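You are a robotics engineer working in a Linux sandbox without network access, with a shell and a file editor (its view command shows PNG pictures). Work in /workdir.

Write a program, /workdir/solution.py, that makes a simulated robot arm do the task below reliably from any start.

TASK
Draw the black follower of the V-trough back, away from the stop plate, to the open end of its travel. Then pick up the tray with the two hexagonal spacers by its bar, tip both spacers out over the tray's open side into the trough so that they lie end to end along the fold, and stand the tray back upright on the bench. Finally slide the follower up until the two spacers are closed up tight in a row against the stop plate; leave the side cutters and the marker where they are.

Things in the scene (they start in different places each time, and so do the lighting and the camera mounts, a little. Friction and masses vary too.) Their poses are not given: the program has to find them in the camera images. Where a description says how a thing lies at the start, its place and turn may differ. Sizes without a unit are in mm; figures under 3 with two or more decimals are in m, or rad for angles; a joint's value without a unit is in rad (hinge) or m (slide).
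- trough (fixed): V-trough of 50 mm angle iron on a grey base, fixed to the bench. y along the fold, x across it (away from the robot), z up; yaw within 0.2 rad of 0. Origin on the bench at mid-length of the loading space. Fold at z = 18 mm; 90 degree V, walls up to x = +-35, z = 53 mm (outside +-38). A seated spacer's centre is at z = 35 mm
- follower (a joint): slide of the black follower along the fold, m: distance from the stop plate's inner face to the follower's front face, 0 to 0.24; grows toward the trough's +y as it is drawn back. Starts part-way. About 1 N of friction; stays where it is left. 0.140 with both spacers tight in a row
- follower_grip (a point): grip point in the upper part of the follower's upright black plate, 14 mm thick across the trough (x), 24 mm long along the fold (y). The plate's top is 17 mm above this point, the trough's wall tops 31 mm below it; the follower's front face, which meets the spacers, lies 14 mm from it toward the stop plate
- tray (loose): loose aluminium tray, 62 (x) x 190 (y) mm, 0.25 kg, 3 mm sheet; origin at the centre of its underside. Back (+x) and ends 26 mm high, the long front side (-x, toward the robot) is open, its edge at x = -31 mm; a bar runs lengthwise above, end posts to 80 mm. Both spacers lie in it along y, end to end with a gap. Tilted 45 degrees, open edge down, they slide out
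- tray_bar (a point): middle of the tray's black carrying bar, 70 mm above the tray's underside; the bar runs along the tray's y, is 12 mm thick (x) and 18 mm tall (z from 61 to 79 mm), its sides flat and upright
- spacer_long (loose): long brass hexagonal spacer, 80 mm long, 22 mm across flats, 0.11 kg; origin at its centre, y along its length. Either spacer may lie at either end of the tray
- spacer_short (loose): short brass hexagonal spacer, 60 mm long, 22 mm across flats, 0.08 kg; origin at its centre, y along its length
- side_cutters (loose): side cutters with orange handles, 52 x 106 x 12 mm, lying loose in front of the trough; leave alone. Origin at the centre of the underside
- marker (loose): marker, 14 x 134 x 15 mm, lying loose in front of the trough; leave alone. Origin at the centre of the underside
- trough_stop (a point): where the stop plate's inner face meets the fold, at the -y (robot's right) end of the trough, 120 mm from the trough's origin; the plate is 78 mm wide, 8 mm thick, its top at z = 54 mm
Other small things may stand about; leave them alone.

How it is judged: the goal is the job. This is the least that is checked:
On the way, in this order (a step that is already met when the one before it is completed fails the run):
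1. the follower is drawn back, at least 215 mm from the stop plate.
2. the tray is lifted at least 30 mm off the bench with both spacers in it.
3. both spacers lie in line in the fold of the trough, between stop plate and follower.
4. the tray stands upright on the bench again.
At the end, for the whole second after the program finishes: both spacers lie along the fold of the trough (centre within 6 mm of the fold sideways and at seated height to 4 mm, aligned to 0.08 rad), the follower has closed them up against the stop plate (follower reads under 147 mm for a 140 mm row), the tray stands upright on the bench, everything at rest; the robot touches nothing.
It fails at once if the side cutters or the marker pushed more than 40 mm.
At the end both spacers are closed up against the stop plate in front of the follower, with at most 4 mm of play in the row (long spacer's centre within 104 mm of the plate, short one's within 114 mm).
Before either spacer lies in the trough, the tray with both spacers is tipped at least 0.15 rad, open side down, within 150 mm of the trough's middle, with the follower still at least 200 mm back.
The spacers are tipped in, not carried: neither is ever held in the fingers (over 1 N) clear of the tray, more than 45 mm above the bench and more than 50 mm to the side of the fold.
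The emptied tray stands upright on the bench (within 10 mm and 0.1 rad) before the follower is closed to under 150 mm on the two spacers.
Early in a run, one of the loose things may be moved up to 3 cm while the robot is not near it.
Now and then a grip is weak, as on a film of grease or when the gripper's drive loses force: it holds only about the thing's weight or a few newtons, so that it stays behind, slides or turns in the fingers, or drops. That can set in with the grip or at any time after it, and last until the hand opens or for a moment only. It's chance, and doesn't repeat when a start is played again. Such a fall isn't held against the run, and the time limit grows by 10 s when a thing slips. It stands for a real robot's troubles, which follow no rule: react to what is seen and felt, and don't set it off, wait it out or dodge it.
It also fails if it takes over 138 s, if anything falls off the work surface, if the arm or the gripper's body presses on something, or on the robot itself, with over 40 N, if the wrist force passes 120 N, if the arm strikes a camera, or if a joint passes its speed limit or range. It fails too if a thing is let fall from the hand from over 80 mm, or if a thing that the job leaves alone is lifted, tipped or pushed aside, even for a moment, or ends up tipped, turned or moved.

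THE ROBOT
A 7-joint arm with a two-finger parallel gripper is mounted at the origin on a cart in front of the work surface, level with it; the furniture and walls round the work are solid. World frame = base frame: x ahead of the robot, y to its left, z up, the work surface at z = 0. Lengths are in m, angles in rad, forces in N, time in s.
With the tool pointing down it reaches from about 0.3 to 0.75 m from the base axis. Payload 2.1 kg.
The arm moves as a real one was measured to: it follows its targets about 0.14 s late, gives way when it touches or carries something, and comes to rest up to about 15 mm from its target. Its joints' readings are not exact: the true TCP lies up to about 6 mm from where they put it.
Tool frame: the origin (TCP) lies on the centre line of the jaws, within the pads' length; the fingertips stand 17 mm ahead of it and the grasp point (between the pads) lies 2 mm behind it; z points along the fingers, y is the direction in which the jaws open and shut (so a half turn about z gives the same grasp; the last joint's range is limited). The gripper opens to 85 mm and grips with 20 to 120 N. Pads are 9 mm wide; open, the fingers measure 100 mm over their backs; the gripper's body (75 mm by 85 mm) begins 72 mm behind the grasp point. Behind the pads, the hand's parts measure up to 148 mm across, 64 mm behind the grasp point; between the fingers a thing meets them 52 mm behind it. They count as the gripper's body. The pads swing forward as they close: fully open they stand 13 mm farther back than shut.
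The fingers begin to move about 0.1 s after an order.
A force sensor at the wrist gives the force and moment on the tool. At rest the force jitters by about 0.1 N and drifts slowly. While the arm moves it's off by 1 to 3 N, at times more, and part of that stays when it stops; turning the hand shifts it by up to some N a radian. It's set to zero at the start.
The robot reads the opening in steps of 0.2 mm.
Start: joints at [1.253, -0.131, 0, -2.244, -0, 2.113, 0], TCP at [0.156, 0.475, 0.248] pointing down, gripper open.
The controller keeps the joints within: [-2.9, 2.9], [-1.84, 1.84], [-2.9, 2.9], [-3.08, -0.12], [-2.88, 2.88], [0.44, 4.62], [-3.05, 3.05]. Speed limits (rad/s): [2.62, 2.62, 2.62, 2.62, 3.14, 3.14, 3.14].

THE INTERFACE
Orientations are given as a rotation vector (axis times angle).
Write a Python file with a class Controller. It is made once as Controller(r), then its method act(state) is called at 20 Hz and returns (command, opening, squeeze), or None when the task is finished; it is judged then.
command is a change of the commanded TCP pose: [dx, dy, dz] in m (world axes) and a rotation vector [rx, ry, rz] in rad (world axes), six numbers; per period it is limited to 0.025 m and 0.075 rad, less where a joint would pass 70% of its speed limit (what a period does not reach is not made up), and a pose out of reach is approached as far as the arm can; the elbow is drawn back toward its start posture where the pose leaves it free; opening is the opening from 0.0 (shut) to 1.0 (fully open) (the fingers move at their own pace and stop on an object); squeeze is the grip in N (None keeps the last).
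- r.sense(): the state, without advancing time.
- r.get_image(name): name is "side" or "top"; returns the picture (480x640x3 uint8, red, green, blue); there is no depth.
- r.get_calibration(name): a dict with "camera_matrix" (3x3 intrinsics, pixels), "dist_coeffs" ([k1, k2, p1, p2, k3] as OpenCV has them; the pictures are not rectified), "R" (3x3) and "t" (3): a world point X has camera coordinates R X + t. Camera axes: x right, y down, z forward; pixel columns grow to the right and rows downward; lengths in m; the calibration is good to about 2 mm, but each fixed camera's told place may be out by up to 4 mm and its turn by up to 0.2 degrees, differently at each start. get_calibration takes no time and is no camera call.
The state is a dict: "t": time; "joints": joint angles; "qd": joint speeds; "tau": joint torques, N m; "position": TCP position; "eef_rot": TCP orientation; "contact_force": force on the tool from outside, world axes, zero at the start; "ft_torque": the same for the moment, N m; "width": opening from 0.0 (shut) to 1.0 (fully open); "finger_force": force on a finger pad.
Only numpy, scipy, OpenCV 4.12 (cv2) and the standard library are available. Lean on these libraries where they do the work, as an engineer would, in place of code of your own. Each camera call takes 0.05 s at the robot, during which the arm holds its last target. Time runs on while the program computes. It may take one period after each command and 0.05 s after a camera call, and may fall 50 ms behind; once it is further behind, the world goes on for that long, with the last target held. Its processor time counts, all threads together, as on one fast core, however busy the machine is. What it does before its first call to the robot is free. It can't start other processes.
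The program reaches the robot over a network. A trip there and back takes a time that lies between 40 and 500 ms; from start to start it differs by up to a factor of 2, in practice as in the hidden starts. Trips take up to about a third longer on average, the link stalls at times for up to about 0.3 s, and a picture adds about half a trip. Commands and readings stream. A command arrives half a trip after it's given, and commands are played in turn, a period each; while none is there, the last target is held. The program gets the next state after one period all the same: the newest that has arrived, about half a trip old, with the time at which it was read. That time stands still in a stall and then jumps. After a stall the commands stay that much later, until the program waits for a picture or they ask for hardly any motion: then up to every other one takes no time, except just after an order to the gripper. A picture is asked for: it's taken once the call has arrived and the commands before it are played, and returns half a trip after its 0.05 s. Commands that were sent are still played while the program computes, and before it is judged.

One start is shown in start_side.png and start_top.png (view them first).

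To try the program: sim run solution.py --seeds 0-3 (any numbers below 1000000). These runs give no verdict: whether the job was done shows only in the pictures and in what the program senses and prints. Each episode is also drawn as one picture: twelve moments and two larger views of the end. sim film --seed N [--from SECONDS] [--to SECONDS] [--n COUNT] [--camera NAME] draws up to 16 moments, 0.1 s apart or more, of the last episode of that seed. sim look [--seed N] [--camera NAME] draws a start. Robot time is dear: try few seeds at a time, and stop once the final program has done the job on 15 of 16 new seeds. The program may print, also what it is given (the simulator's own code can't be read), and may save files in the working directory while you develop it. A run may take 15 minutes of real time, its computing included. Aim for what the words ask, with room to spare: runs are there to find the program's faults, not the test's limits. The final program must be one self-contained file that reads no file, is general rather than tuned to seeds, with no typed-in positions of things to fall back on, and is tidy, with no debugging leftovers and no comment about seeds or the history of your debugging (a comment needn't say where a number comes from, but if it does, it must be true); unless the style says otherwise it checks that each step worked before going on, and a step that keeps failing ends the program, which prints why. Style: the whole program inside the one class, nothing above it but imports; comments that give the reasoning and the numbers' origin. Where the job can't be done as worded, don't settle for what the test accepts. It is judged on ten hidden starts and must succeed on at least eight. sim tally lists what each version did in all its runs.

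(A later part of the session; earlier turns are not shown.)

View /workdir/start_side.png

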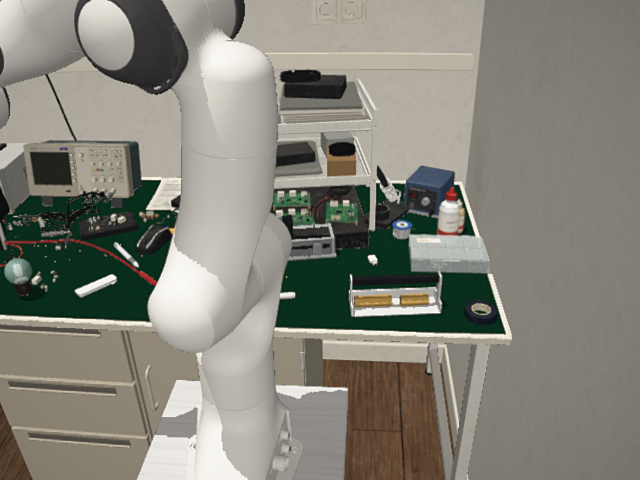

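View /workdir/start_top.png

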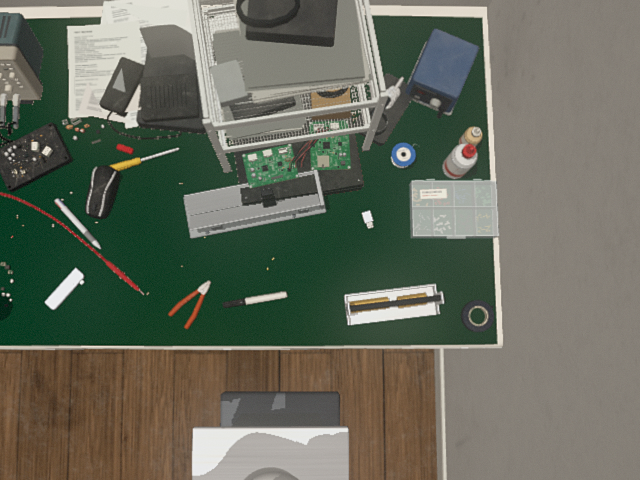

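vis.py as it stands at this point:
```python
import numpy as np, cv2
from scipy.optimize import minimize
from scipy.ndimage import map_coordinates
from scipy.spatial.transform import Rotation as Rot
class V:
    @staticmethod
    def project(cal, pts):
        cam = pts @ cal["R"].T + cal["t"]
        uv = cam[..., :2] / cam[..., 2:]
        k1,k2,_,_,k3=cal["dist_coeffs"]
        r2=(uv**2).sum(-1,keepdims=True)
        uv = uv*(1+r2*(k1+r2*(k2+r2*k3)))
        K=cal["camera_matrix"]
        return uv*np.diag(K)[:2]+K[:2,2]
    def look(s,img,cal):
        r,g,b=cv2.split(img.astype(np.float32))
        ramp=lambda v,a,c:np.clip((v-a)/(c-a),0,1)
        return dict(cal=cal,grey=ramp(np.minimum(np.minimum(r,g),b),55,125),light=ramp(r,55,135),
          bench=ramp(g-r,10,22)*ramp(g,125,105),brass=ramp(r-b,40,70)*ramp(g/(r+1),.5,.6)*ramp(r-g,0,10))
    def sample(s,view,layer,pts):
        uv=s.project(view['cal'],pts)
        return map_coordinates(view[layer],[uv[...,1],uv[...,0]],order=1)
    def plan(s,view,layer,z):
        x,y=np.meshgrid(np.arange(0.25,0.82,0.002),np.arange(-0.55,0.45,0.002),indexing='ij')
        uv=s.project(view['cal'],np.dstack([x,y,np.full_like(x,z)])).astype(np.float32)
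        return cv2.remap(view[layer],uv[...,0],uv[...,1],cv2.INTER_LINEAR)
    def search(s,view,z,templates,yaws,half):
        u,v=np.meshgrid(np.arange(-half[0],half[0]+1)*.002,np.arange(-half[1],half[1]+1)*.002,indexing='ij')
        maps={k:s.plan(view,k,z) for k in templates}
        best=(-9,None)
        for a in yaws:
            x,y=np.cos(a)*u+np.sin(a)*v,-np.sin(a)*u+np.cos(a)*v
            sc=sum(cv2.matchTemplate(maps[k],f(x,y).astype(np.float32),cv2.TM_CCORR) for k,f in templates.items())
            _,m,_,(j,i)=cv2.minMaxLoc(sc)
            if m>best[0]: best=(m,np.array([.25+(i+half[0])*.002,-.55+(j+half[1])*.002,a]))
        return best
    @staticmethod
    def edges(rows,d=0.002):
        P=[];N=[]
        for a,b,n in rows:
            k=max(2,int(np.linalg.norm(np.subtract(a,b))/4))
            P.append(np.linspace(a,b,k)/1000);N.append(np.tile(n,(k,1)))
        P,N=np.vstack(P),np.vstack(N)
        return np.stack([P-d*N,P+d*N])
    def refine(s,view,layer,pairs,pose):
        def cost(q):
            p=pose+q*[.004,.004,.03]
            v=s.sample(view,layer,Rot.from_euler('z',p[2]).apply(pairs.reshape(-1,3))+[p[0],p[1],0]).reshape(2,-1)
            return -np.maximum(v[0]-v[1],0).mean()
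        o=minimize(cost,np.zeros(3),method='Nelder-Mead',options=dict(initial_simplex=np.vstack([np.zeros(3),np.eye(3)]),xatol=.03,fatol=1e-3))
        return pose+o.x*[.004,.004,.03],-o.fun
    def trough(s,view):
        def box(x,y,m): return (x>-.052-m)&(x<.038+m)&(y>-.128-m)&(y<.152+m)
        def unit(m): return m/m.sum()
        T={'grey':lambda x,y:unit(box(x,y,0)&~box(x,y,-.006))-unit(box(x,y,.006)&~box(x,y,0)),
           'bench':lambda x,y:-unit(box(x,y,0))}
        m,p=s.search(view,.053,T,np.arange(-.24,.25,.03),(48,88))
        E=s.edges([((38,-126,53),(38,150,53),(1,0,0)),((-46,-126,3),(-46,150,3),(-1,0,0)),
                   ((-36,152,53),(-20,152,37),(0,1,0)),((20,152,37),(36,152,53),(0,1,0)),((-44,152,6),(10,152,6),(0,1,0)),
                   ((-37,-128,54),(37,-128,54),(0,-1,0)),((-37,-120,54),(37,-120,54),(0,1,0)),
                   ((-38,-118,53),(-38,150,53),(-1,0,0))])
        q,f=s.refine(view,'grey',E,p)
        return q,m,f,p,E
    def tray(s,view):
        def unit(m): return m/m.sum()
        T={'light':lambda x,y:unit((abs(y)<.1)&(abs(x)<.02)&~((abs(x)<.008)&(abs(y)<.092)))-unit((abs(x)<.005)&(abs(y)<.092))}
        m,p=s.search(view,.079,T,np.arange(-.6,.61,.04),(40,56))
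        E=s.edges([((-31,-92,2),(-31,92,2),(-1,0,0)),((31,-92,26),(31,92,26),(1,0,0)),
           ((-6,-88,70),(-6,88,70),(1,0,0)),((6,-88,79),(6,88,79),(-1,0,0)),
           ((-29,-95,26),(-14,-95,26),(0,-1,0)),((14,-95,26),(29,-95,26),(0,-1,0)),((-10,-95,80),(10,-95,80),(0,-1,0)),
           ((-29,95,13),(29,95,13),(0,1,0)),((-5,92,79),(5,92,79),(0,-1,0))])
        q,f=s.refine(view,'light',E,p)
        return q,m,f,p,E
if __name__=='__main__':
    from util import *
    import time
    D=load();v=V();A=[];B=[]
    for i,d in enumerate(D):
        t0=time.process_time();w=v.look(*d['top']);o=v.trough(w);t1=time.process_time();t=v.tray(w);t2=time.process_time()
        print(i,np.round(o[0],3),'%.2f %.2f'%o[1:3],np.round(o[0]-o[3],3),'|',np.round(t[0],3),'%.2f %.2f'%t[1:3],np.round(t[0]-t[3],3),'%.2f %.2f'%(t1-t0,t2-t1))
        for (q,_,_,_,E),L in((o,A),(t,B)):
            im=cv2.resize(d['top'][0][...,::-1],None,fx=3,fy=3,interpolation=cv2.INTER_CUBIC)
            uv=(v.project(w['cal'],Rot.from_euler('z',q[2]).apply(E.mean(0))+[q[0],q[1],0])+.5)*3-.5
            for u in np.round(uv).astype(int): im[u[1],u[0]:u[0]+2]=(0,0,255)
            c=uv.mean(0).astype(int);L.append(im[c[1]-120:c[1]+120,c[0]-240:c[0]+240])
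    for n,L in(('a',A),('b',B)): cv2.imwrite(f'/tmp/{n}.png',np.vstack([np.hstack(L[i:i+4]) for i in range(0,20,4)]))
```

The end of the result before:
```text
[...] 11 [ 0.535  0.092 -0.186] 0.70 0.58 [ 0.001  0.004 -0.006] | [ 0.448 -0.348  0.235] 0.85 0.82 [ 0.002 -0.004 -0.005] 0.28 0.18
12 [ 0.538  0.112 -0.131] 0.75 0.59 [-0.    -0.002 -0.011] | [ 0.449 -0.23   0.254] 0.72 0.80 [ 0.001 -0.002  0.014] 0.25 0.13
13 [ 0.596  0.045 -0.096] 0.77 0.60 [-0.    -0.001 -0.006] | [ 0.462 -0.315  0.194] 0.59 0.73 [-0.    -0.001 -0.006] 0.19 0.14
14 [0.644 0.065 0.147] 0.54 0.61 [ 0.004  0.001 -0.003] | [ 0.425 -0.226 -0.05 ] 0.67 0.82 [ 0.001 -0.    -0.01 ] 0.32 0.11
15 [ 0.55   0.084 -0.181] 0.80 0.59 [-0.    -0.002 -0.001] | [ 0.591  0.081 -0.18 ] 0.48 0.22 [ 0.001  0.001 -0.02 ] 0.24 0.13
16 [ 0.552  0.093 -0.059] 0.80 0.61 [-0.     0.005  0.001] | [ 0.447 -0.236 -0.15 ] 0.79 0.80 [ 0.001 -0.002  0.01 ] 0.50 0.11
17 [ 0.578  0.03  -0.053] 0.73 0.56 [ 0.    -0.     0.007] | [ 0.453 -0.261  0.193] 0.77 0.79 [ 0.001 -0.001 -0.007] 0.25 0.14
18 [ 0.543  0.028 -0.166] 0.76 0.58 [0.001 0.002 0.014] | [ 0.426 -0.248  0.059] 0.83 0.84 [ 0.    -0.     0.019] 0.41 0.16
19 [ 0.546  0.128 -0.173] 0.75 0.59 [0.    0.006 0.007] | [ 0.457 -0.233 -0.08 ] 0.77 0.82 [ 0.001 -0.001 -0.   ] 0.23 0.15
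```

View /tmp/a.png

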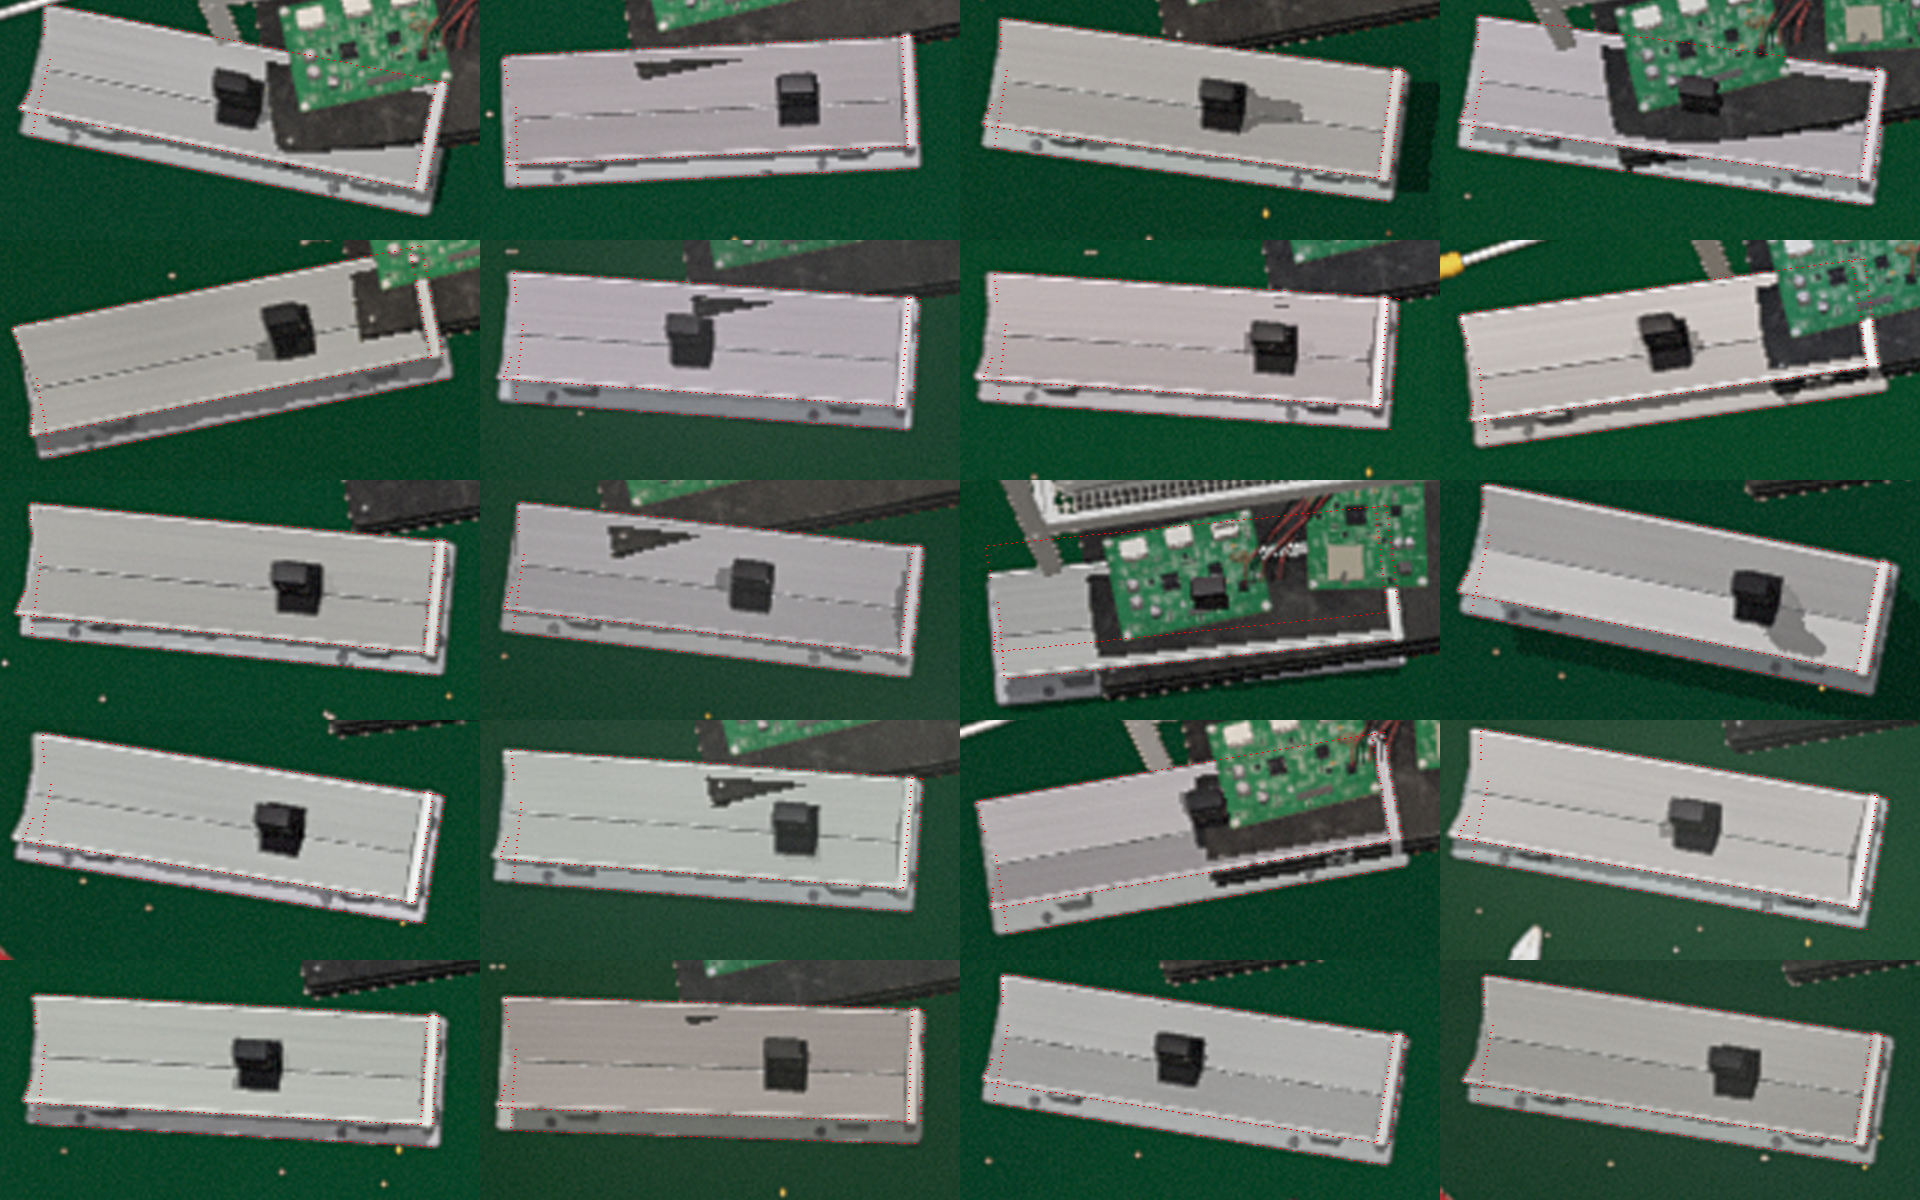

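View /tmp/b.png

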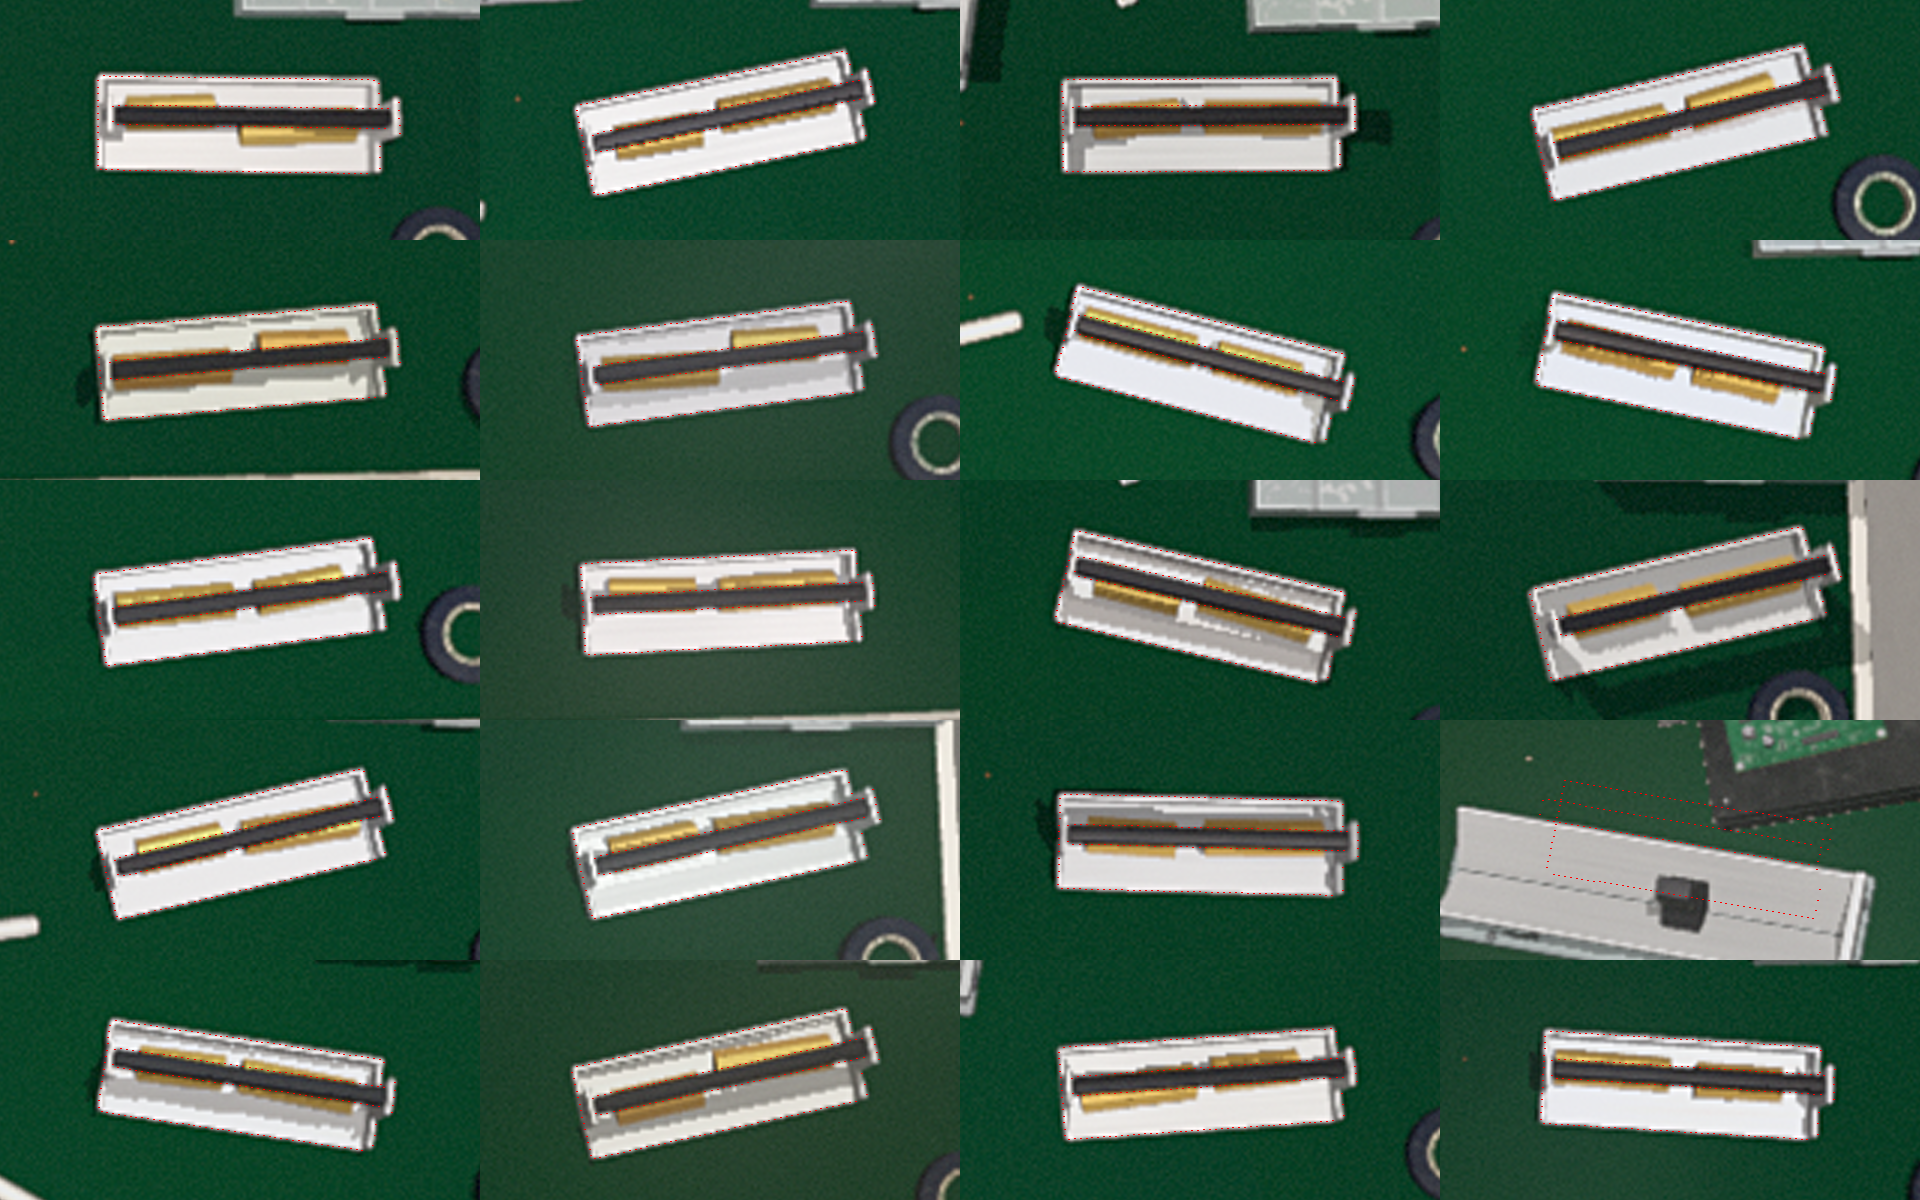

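```bash
cd /workdir; cat > kin.py <<'E'
import numpy as np
from scipy.spatial.transform import Rotation as Rot
a=[0,0,0,.0825,-.0825,0,.088];d=[.333,0,.316,0,.384,0,0];al=np.array([0,-1,1,1,-1,1,1])*np.pi/2
def fk(q,L=.107):
    T=np.eye(4);F=[]
    for i in range(7):
        c,s,ca,sa=np.cos(q[i]),np.sin(q[i]),np.cos(al[i]),np.sin(al[i])
        T=T@np.array([[c,-s,0,a[i]],[s*ca,c*ca,-sa,-sa*d[i]],[s*sa,c*sa,ca,ca*d[i]],[0,0,0,1]]);F.append(T)
    return T[:3,3]+L*T[:3,2],T[:3,:3],F
q0=np.array([1.253,-.1306,0,-2.2432,0,2.1125,0])
L=.107+fk(q0)[0][2]-.2483
def ik(q,p,R):
    for _ in range(200):
        x,r,F=fk(q,L);e=np.r_[p-x,Rot.from_matrix(R@r.T).as_rotvec()];e*=min(1,.05/np.linalg.norm(e))
        J=np.array([np.r_[np.cross(T[:3,2],x-T[:3,3]),T[:3,2]] for T in F]).T;Ji=np.linalg.pinv(J)
        q=q+Ji@e+(np.eye(7)-Ji@J)@(q0-q)*.01*np.array([0,0,1,0,0,0,0])
    return q,np.linalg.svd(J)[1][-1]
if __name__=='__main__':
    print(L,fk(q0,L)[:2])
    D=np.array([[0,1,0],[1,0,0],[0,0,-1.]])
    for x,y,yaw in((.52,.13,-.2),(.52,0,.2),(.6,.05,0),(.68,0,-.2),(.68,.13,.2)):
        q=q0
        for t in(0,.3,.6,.8,.95):
            R=Rot.from_euler('ZY',[yaw,-t]).as_matrix();p=np.array([x+.012,y,.055])+R@[.031,0,.065]
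            q,s=ik(q,p,R@D);print(x,y,yaw,t,np.round(q,2),round(s,3))
E
python3 kin.py
python3 - <<'E'
import re
s=open('/workdir/vis.py').read()
i=s.index("    def look");j=s.index("    def sample")
s=s[:i]+'''    def look(s,img,cal):
        r,g,b=cv2.split(img.astype(np.float32))
        ramp=lambda v,a,c:np.clip((v-a)/(c-a),0,1)
        return dict(cal=cal,grey=ramp(np.minimum(r,b),30,160),light=ramp(r,30,200),
          bench=ramp(g-r,10,22)*ramp(g,125,105),brass=ramp(r-b,40,70)*ramp(g/(r+1),.5,.6)*ramp(r-g,0,10))
'''+s[j:]
i=s.index("    def refine");j=s.index("    def trough")
s=s[:i]+'''    def score(s,view,layer,pairs,poses):
        poses=np.atleast_2d(poses)
        R=Rot.from_euler('z',poses[:,2]).as_matrix()
        P=pairs.reshape(-1,3)@R.transpose(0,2,1)+(poses*[1,1,0])[:,None]
        v=s.sample(view,layer,P).reshape(len(poses),2,-1)
        return np.maximum(v[:,0]-v[:,1],0).mean(1)
    def refine(s,view,layer,pairs,pose):
        g=np.mgrid[-.024:.0241:.003,-.006:.0061:.003,-.03:.031:.015].reshape(3,-1).T+pose
        pose=g[s.score(view,layer,pairs,g).argmax()]
        u=np.array([.002,.002,.015])
        o=minimize(lambda q:-s.score(view,layer,pairs,pose+q*u)[0],np.zeros(3),method='Nelder-Mead',options=dict(initial_simplex=np.vstack([np.zeros(3),np.eye(3)]),xatol=.05,fatol=1e-3))
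        return pose+o.x*u,-o.fun
'''+s[j:]
s=s.replace("152","155").replace("(y>-.128-m)","(y>-.13-m)").replace("-unit((abs(x)<.005)&(abs(y)<.092))}","-unit((abs(x)<.005)&(abs(y)<.092)),'bench':lambda x,y:-unit((abs(x)<.02)&(abs(y)<.09))}")
s=s.replace("        best=(-9,None)\n","        best=(-9,None);s.alt=[]\n").replace("            if m>best","            sc2=sc.copy();s.alt.append(sc2)\n            if m>best").replace("        return best\n","        M=np.max(s.alt,0);_,_,_,(j,i)=cv2.minMaxLoc(M);M[max(0,i-15):i+15,max(0,j-50):j+50]=-9;print('   second %.2f'%M.max(),end=' ')\n        return best\n")
open('/workdir/vis.py','w').write(s)
E
python3 vis.py
```

View /tmp/a.png

```text
0.28140640984316767 (array([0.1562883 , 0.47511912, 0.2483    ]), array([[ 3.12473992e-01,  9.49926315e-01, -3.12473993e-05],
       [ 9.49926310e-01, -3.12473994e-01, -9.49926313e-05],
       [-9.99999998e-05,  1.21421762e-16, -9.99999995e-01]]))
0.52 0.13 -0.2 0 [ 0.61  0.28 -0.4  -2.11  0.15  2.36 -1.26] 0.183
0.52 0.13 -0.2 0.3 [ 0.72  0.1  -0.46 -2.44 -0.25  2.78 -0.88] 0.135
0.52 0.13 -0.2 0.6 [ 0.78  0.04 -0.57 -2.53 -1.46  2.94  0.24] 0.088
0.52 0.13 -0.2 0.8 [ 0.79  0.01 -0.49 -2.57 -2.01  2.75  0.85] 0.11
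0.52 0.13 -0.2 0.95 [ 0.83  0.02 -0.42 -2.65 -2.18  2.54  1.09] 0.139
0.52 0 0.2 0 [ 0.5   0.25 -0.49 -2.16  0.17  2.37 -1.88] 0.175
0.52 0 0.2 0.3 [ 0.5   0.05 -0.49 -2.51  0.26  2.84 -2.  ] 0.097
0.52 0 0.2 0.6 [ 0.68  0.03 -0.54 -2.53  1.82  3.09 -3.43] 0.055
0.52 0 0.2 0.8 [ 0.54 -0.02 -0.53 -2.58  2.56  2.9  -4.29] 0.109
0.52 0 0.2 0.95 [ 0.4  -0.05 -0.48 -2.7   2.69  2.66 -4.49] 0.155
0.6 0.05 0 0 [ 0.39  0.46 -0.34 -1.82  0.2   2.25 -1.62] 0.166
0.6 0.05 0 0.3 [ 0.38  0.25 -0.29 -2.23  0.11  2.77 -1.55] 0.169
0.6 0.05 0 0.6 [ 0.48  0.21 -0.38 -2.53 -0.04  3.32 -1.41] 0.063
0.6 0.05 0 0.8 [ 0.74  0.34 -0.65 -2.65 -0.11  3.73 -1.25] 0.119
0.6 0.05 0 0.95 [ 0.83  0.52 -0.72 -2.69 -0.07  4.03 -1.15] 0.15
0.68 0 -0.2 0 [ 0.21  0.7  -0.29 -1.43  0.21  2.1  -1.49] 0.126
0.68 0 -0.2 0.3 [ 0.26  0.45 -0.26 -1.93  0.09  2.65 -1.4 ] 0.178
0.68 0 -0.2 0.6 [ 0.47  0.39 -0.46 -2.26 -0.04  3.19 -1.23] 0.112
0.68 0 -0.2 0.8 [ 0.74  0.51 -0.72 -2.39 -0.07  3.55 -1.07] 0.136
0.68 0 -0.2 0.95 [ 0.87  0.67 -0.81 -2.45  0.01  3.81 -0.99] 0.169
0.68 0.13 0.2 0 [ 0.32  0.73 -0.18 -1.35  0.14  2.07 -1.65] 0.117
0.68 0.13 0.2 0.3 [ 0.29  0.47 -0.11 -1.88  0.1   2.64 -1.65] 0.179
0.68 0.13 0.2 0.6 [ 0.2   0.38  0.02 -2.22  0.17  3.2  -1.74] 0.111
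0.68 0.13 0.2 0.8 [ 0.32  0.43 -0.19 -2.36 -0.22  3.59 -1.36] 0.133
0.68 0.13 0.2 0.95 [ 0.6   0.57 -0.5  -2.4  -0.25  3.9  -1.19] 0.177
   second 0.09    second 0.21 0 [ 0.649  0.075 -0.196] 0.57 0.56 [0.003 0.003 0.014] | [ 0.466 -0.293 -0.012] 0.75 0.71 [ 0.    -0.001 -0.012] 0.60 0.35
   second 0.07    second 0.25 1 [ 0.59  -0.007  0.034] 0.72 0.64 [0.002 0.001 0.004] | [ 0.459 -0.231  0.188] 0.55 0.70 [ 0.001 -0.001 -0.012] 0.29 0.36
   second 0.09    second 0.18 2 [ 0.574  0.028 -0.163] 0.71 0.61 [ 0.     0.    -0.013] | [ 0.478 -0.255 -0.027] 0.69 0.70 [ 0.002 -0.001 -0.027] 0.25 0.21
   second -0.00    second 0.26 3 [ 0.64   0.008 -0.17 ] 0.51 0.51 [0.002 0.002 0.01 ] | [ 0.429 -0.291  0.2  ] 0.67 0.73 [ 0.001 -0.003  0.   ] 0.41 0.38
   second 0.16    second 0.24 4 [0.604 0.139 0.179] 0.55 0.61 [ 0.     0.005 -0.001] | [ 0.39  -0.237  0.061] 0.63 0.71 [ 0.    -0.001  0.021] 0.51 0.38
   second 0.05    second 0.17 5 [ 0.59   0.032 -0.047] 0.63 0.52 [ 0.002 -0.     0.013] | [ 0.428 -0.279  0.147] 0.56 0.67 [ 0.    -0.001 -0.013] 0.59 0.32
   second 0.18    second 0.19 6 [ 0.584  0.107 -0.088] 0.74 0.58 [0.002 0.005 0.002] | [ 0.429 -0.247 -0.271] 0.60 0.71 [ 0.001 -0.001  0.009] 0.63 0.20
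   second 0.16    second 0.20 7 [0.639 0.113 0.113] 0.51 0.61 [ 0.003  0.003 -0.007] | [ 0.462 -0.239 -0.228] 0.61 0.74 [ 0.    -0.003  0.012] 0.81 0.21
   second 0.16    second 0.17 8 [ 0.572  0.126 -0.107] 0.71 0.62 [-0.     0.004  0.013] | [ 0.402 -0.27   0.109] 0.62 0.71 [-0.    -0.002 -0.011] 0.32 0.20
   second 0.05    second 0.24 9 [ 0.585 -0.023 -0.142] 0.70 0.59 [0.001 0.001 0.008] | [ 0.396 -0.219  0.02 ] 0.59 0.68 [ 0.    -0.001  0.02 ] 0.38 0.22
   second -0.05    second 0.19 10 [ 0.67  -0.017  0.109] 0.19 0.41 [-0.014 -0.001 -0.011] | [ 0.479 -0.256 -0.22 ] 0.52 0.73 [ 0.001 -0.002  0.02 ] 0.38 0.31
   second 0.00    second 0.23 11 [ 0.535  0.091 -0.187] 0.63 0.54 [ 0.001  0.005 -0.007] | [ 0.448 -0.348  0.234] 0.63 0.70 [ 0.002 -0.004 -0.006] 0.53 0.27
   second 0.10    second 0.20 12 [ 0.538  0.118 -0.131] 0.75 0.59 [ 0.     0.004 -0.011] | [ 0.448 -0.224  0.254] 0.62 0.63 [-0.     0.004  0.014] 0.31 0.27
   second 0.04    second 0.20 13 [ 0.596  0.046 -0.096] 0.69 0.56 [-0.     0.    -0.006] | [ 0.462 -0.316  0.193] 0.55 0.64 [-0.    -0.002 -0.007] 0.33 0.21
   second 0.13    second 0.28 14 [0.643 0.07  0.146] 0.46 0.50 [0.003 0.006 0.026] | [ 0.424 -0.226 -0.05 ] 0.51 0.68 [ 0.   -0.   -0.01] 0.36 0.38
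   second 0.02    second 0.17 15 [ 0.55   0.084 -0.181] 0.72 0.57 [-0.    -0.002 -0.001] | [ 0.422 -0.271  0.035] 0.49 0.65 [ 0.002 -0.001 -0.005] 0.47 0.36
   second 0.01    second 0.20 16 [ 0.551  0.087 -0.059] 0.71 0.58 [-0.001 -0.001  0.001] | [ 0.447 -0.236 -0.149] 0.59 0.70 [ 0.001 -0.002  0.011] 0.46 0.31
   second 0.04    second 0.21 17 [ 0.578  0.03  -0.053] 0.58 0.52 [-0.    -0.     0.007] | [ 0.453 -0.262  0.194] 0.54 0.69 [ 0.001 -0.002 -0.006] 0.34 0.23
   second 0.03    second 0.24 18 [ 0.543  0.027 -0.166] 0.70 0.54 [0.001 0.001 0.014] | [ 0.426 -0.248  0.058] 0.69 0.74 [ 0.    -0.002  0.018] 0.30 0.21
   second 0.10    second 0.20 19 [ 0.546  0.128 -0.173] 0.70 0.54 [0.    0.006 0.007] | [ 0.457 -0.233 -0.079] 0.65 0.72 [ 0.001 -0.001  0.001] 0.43 0.38
```

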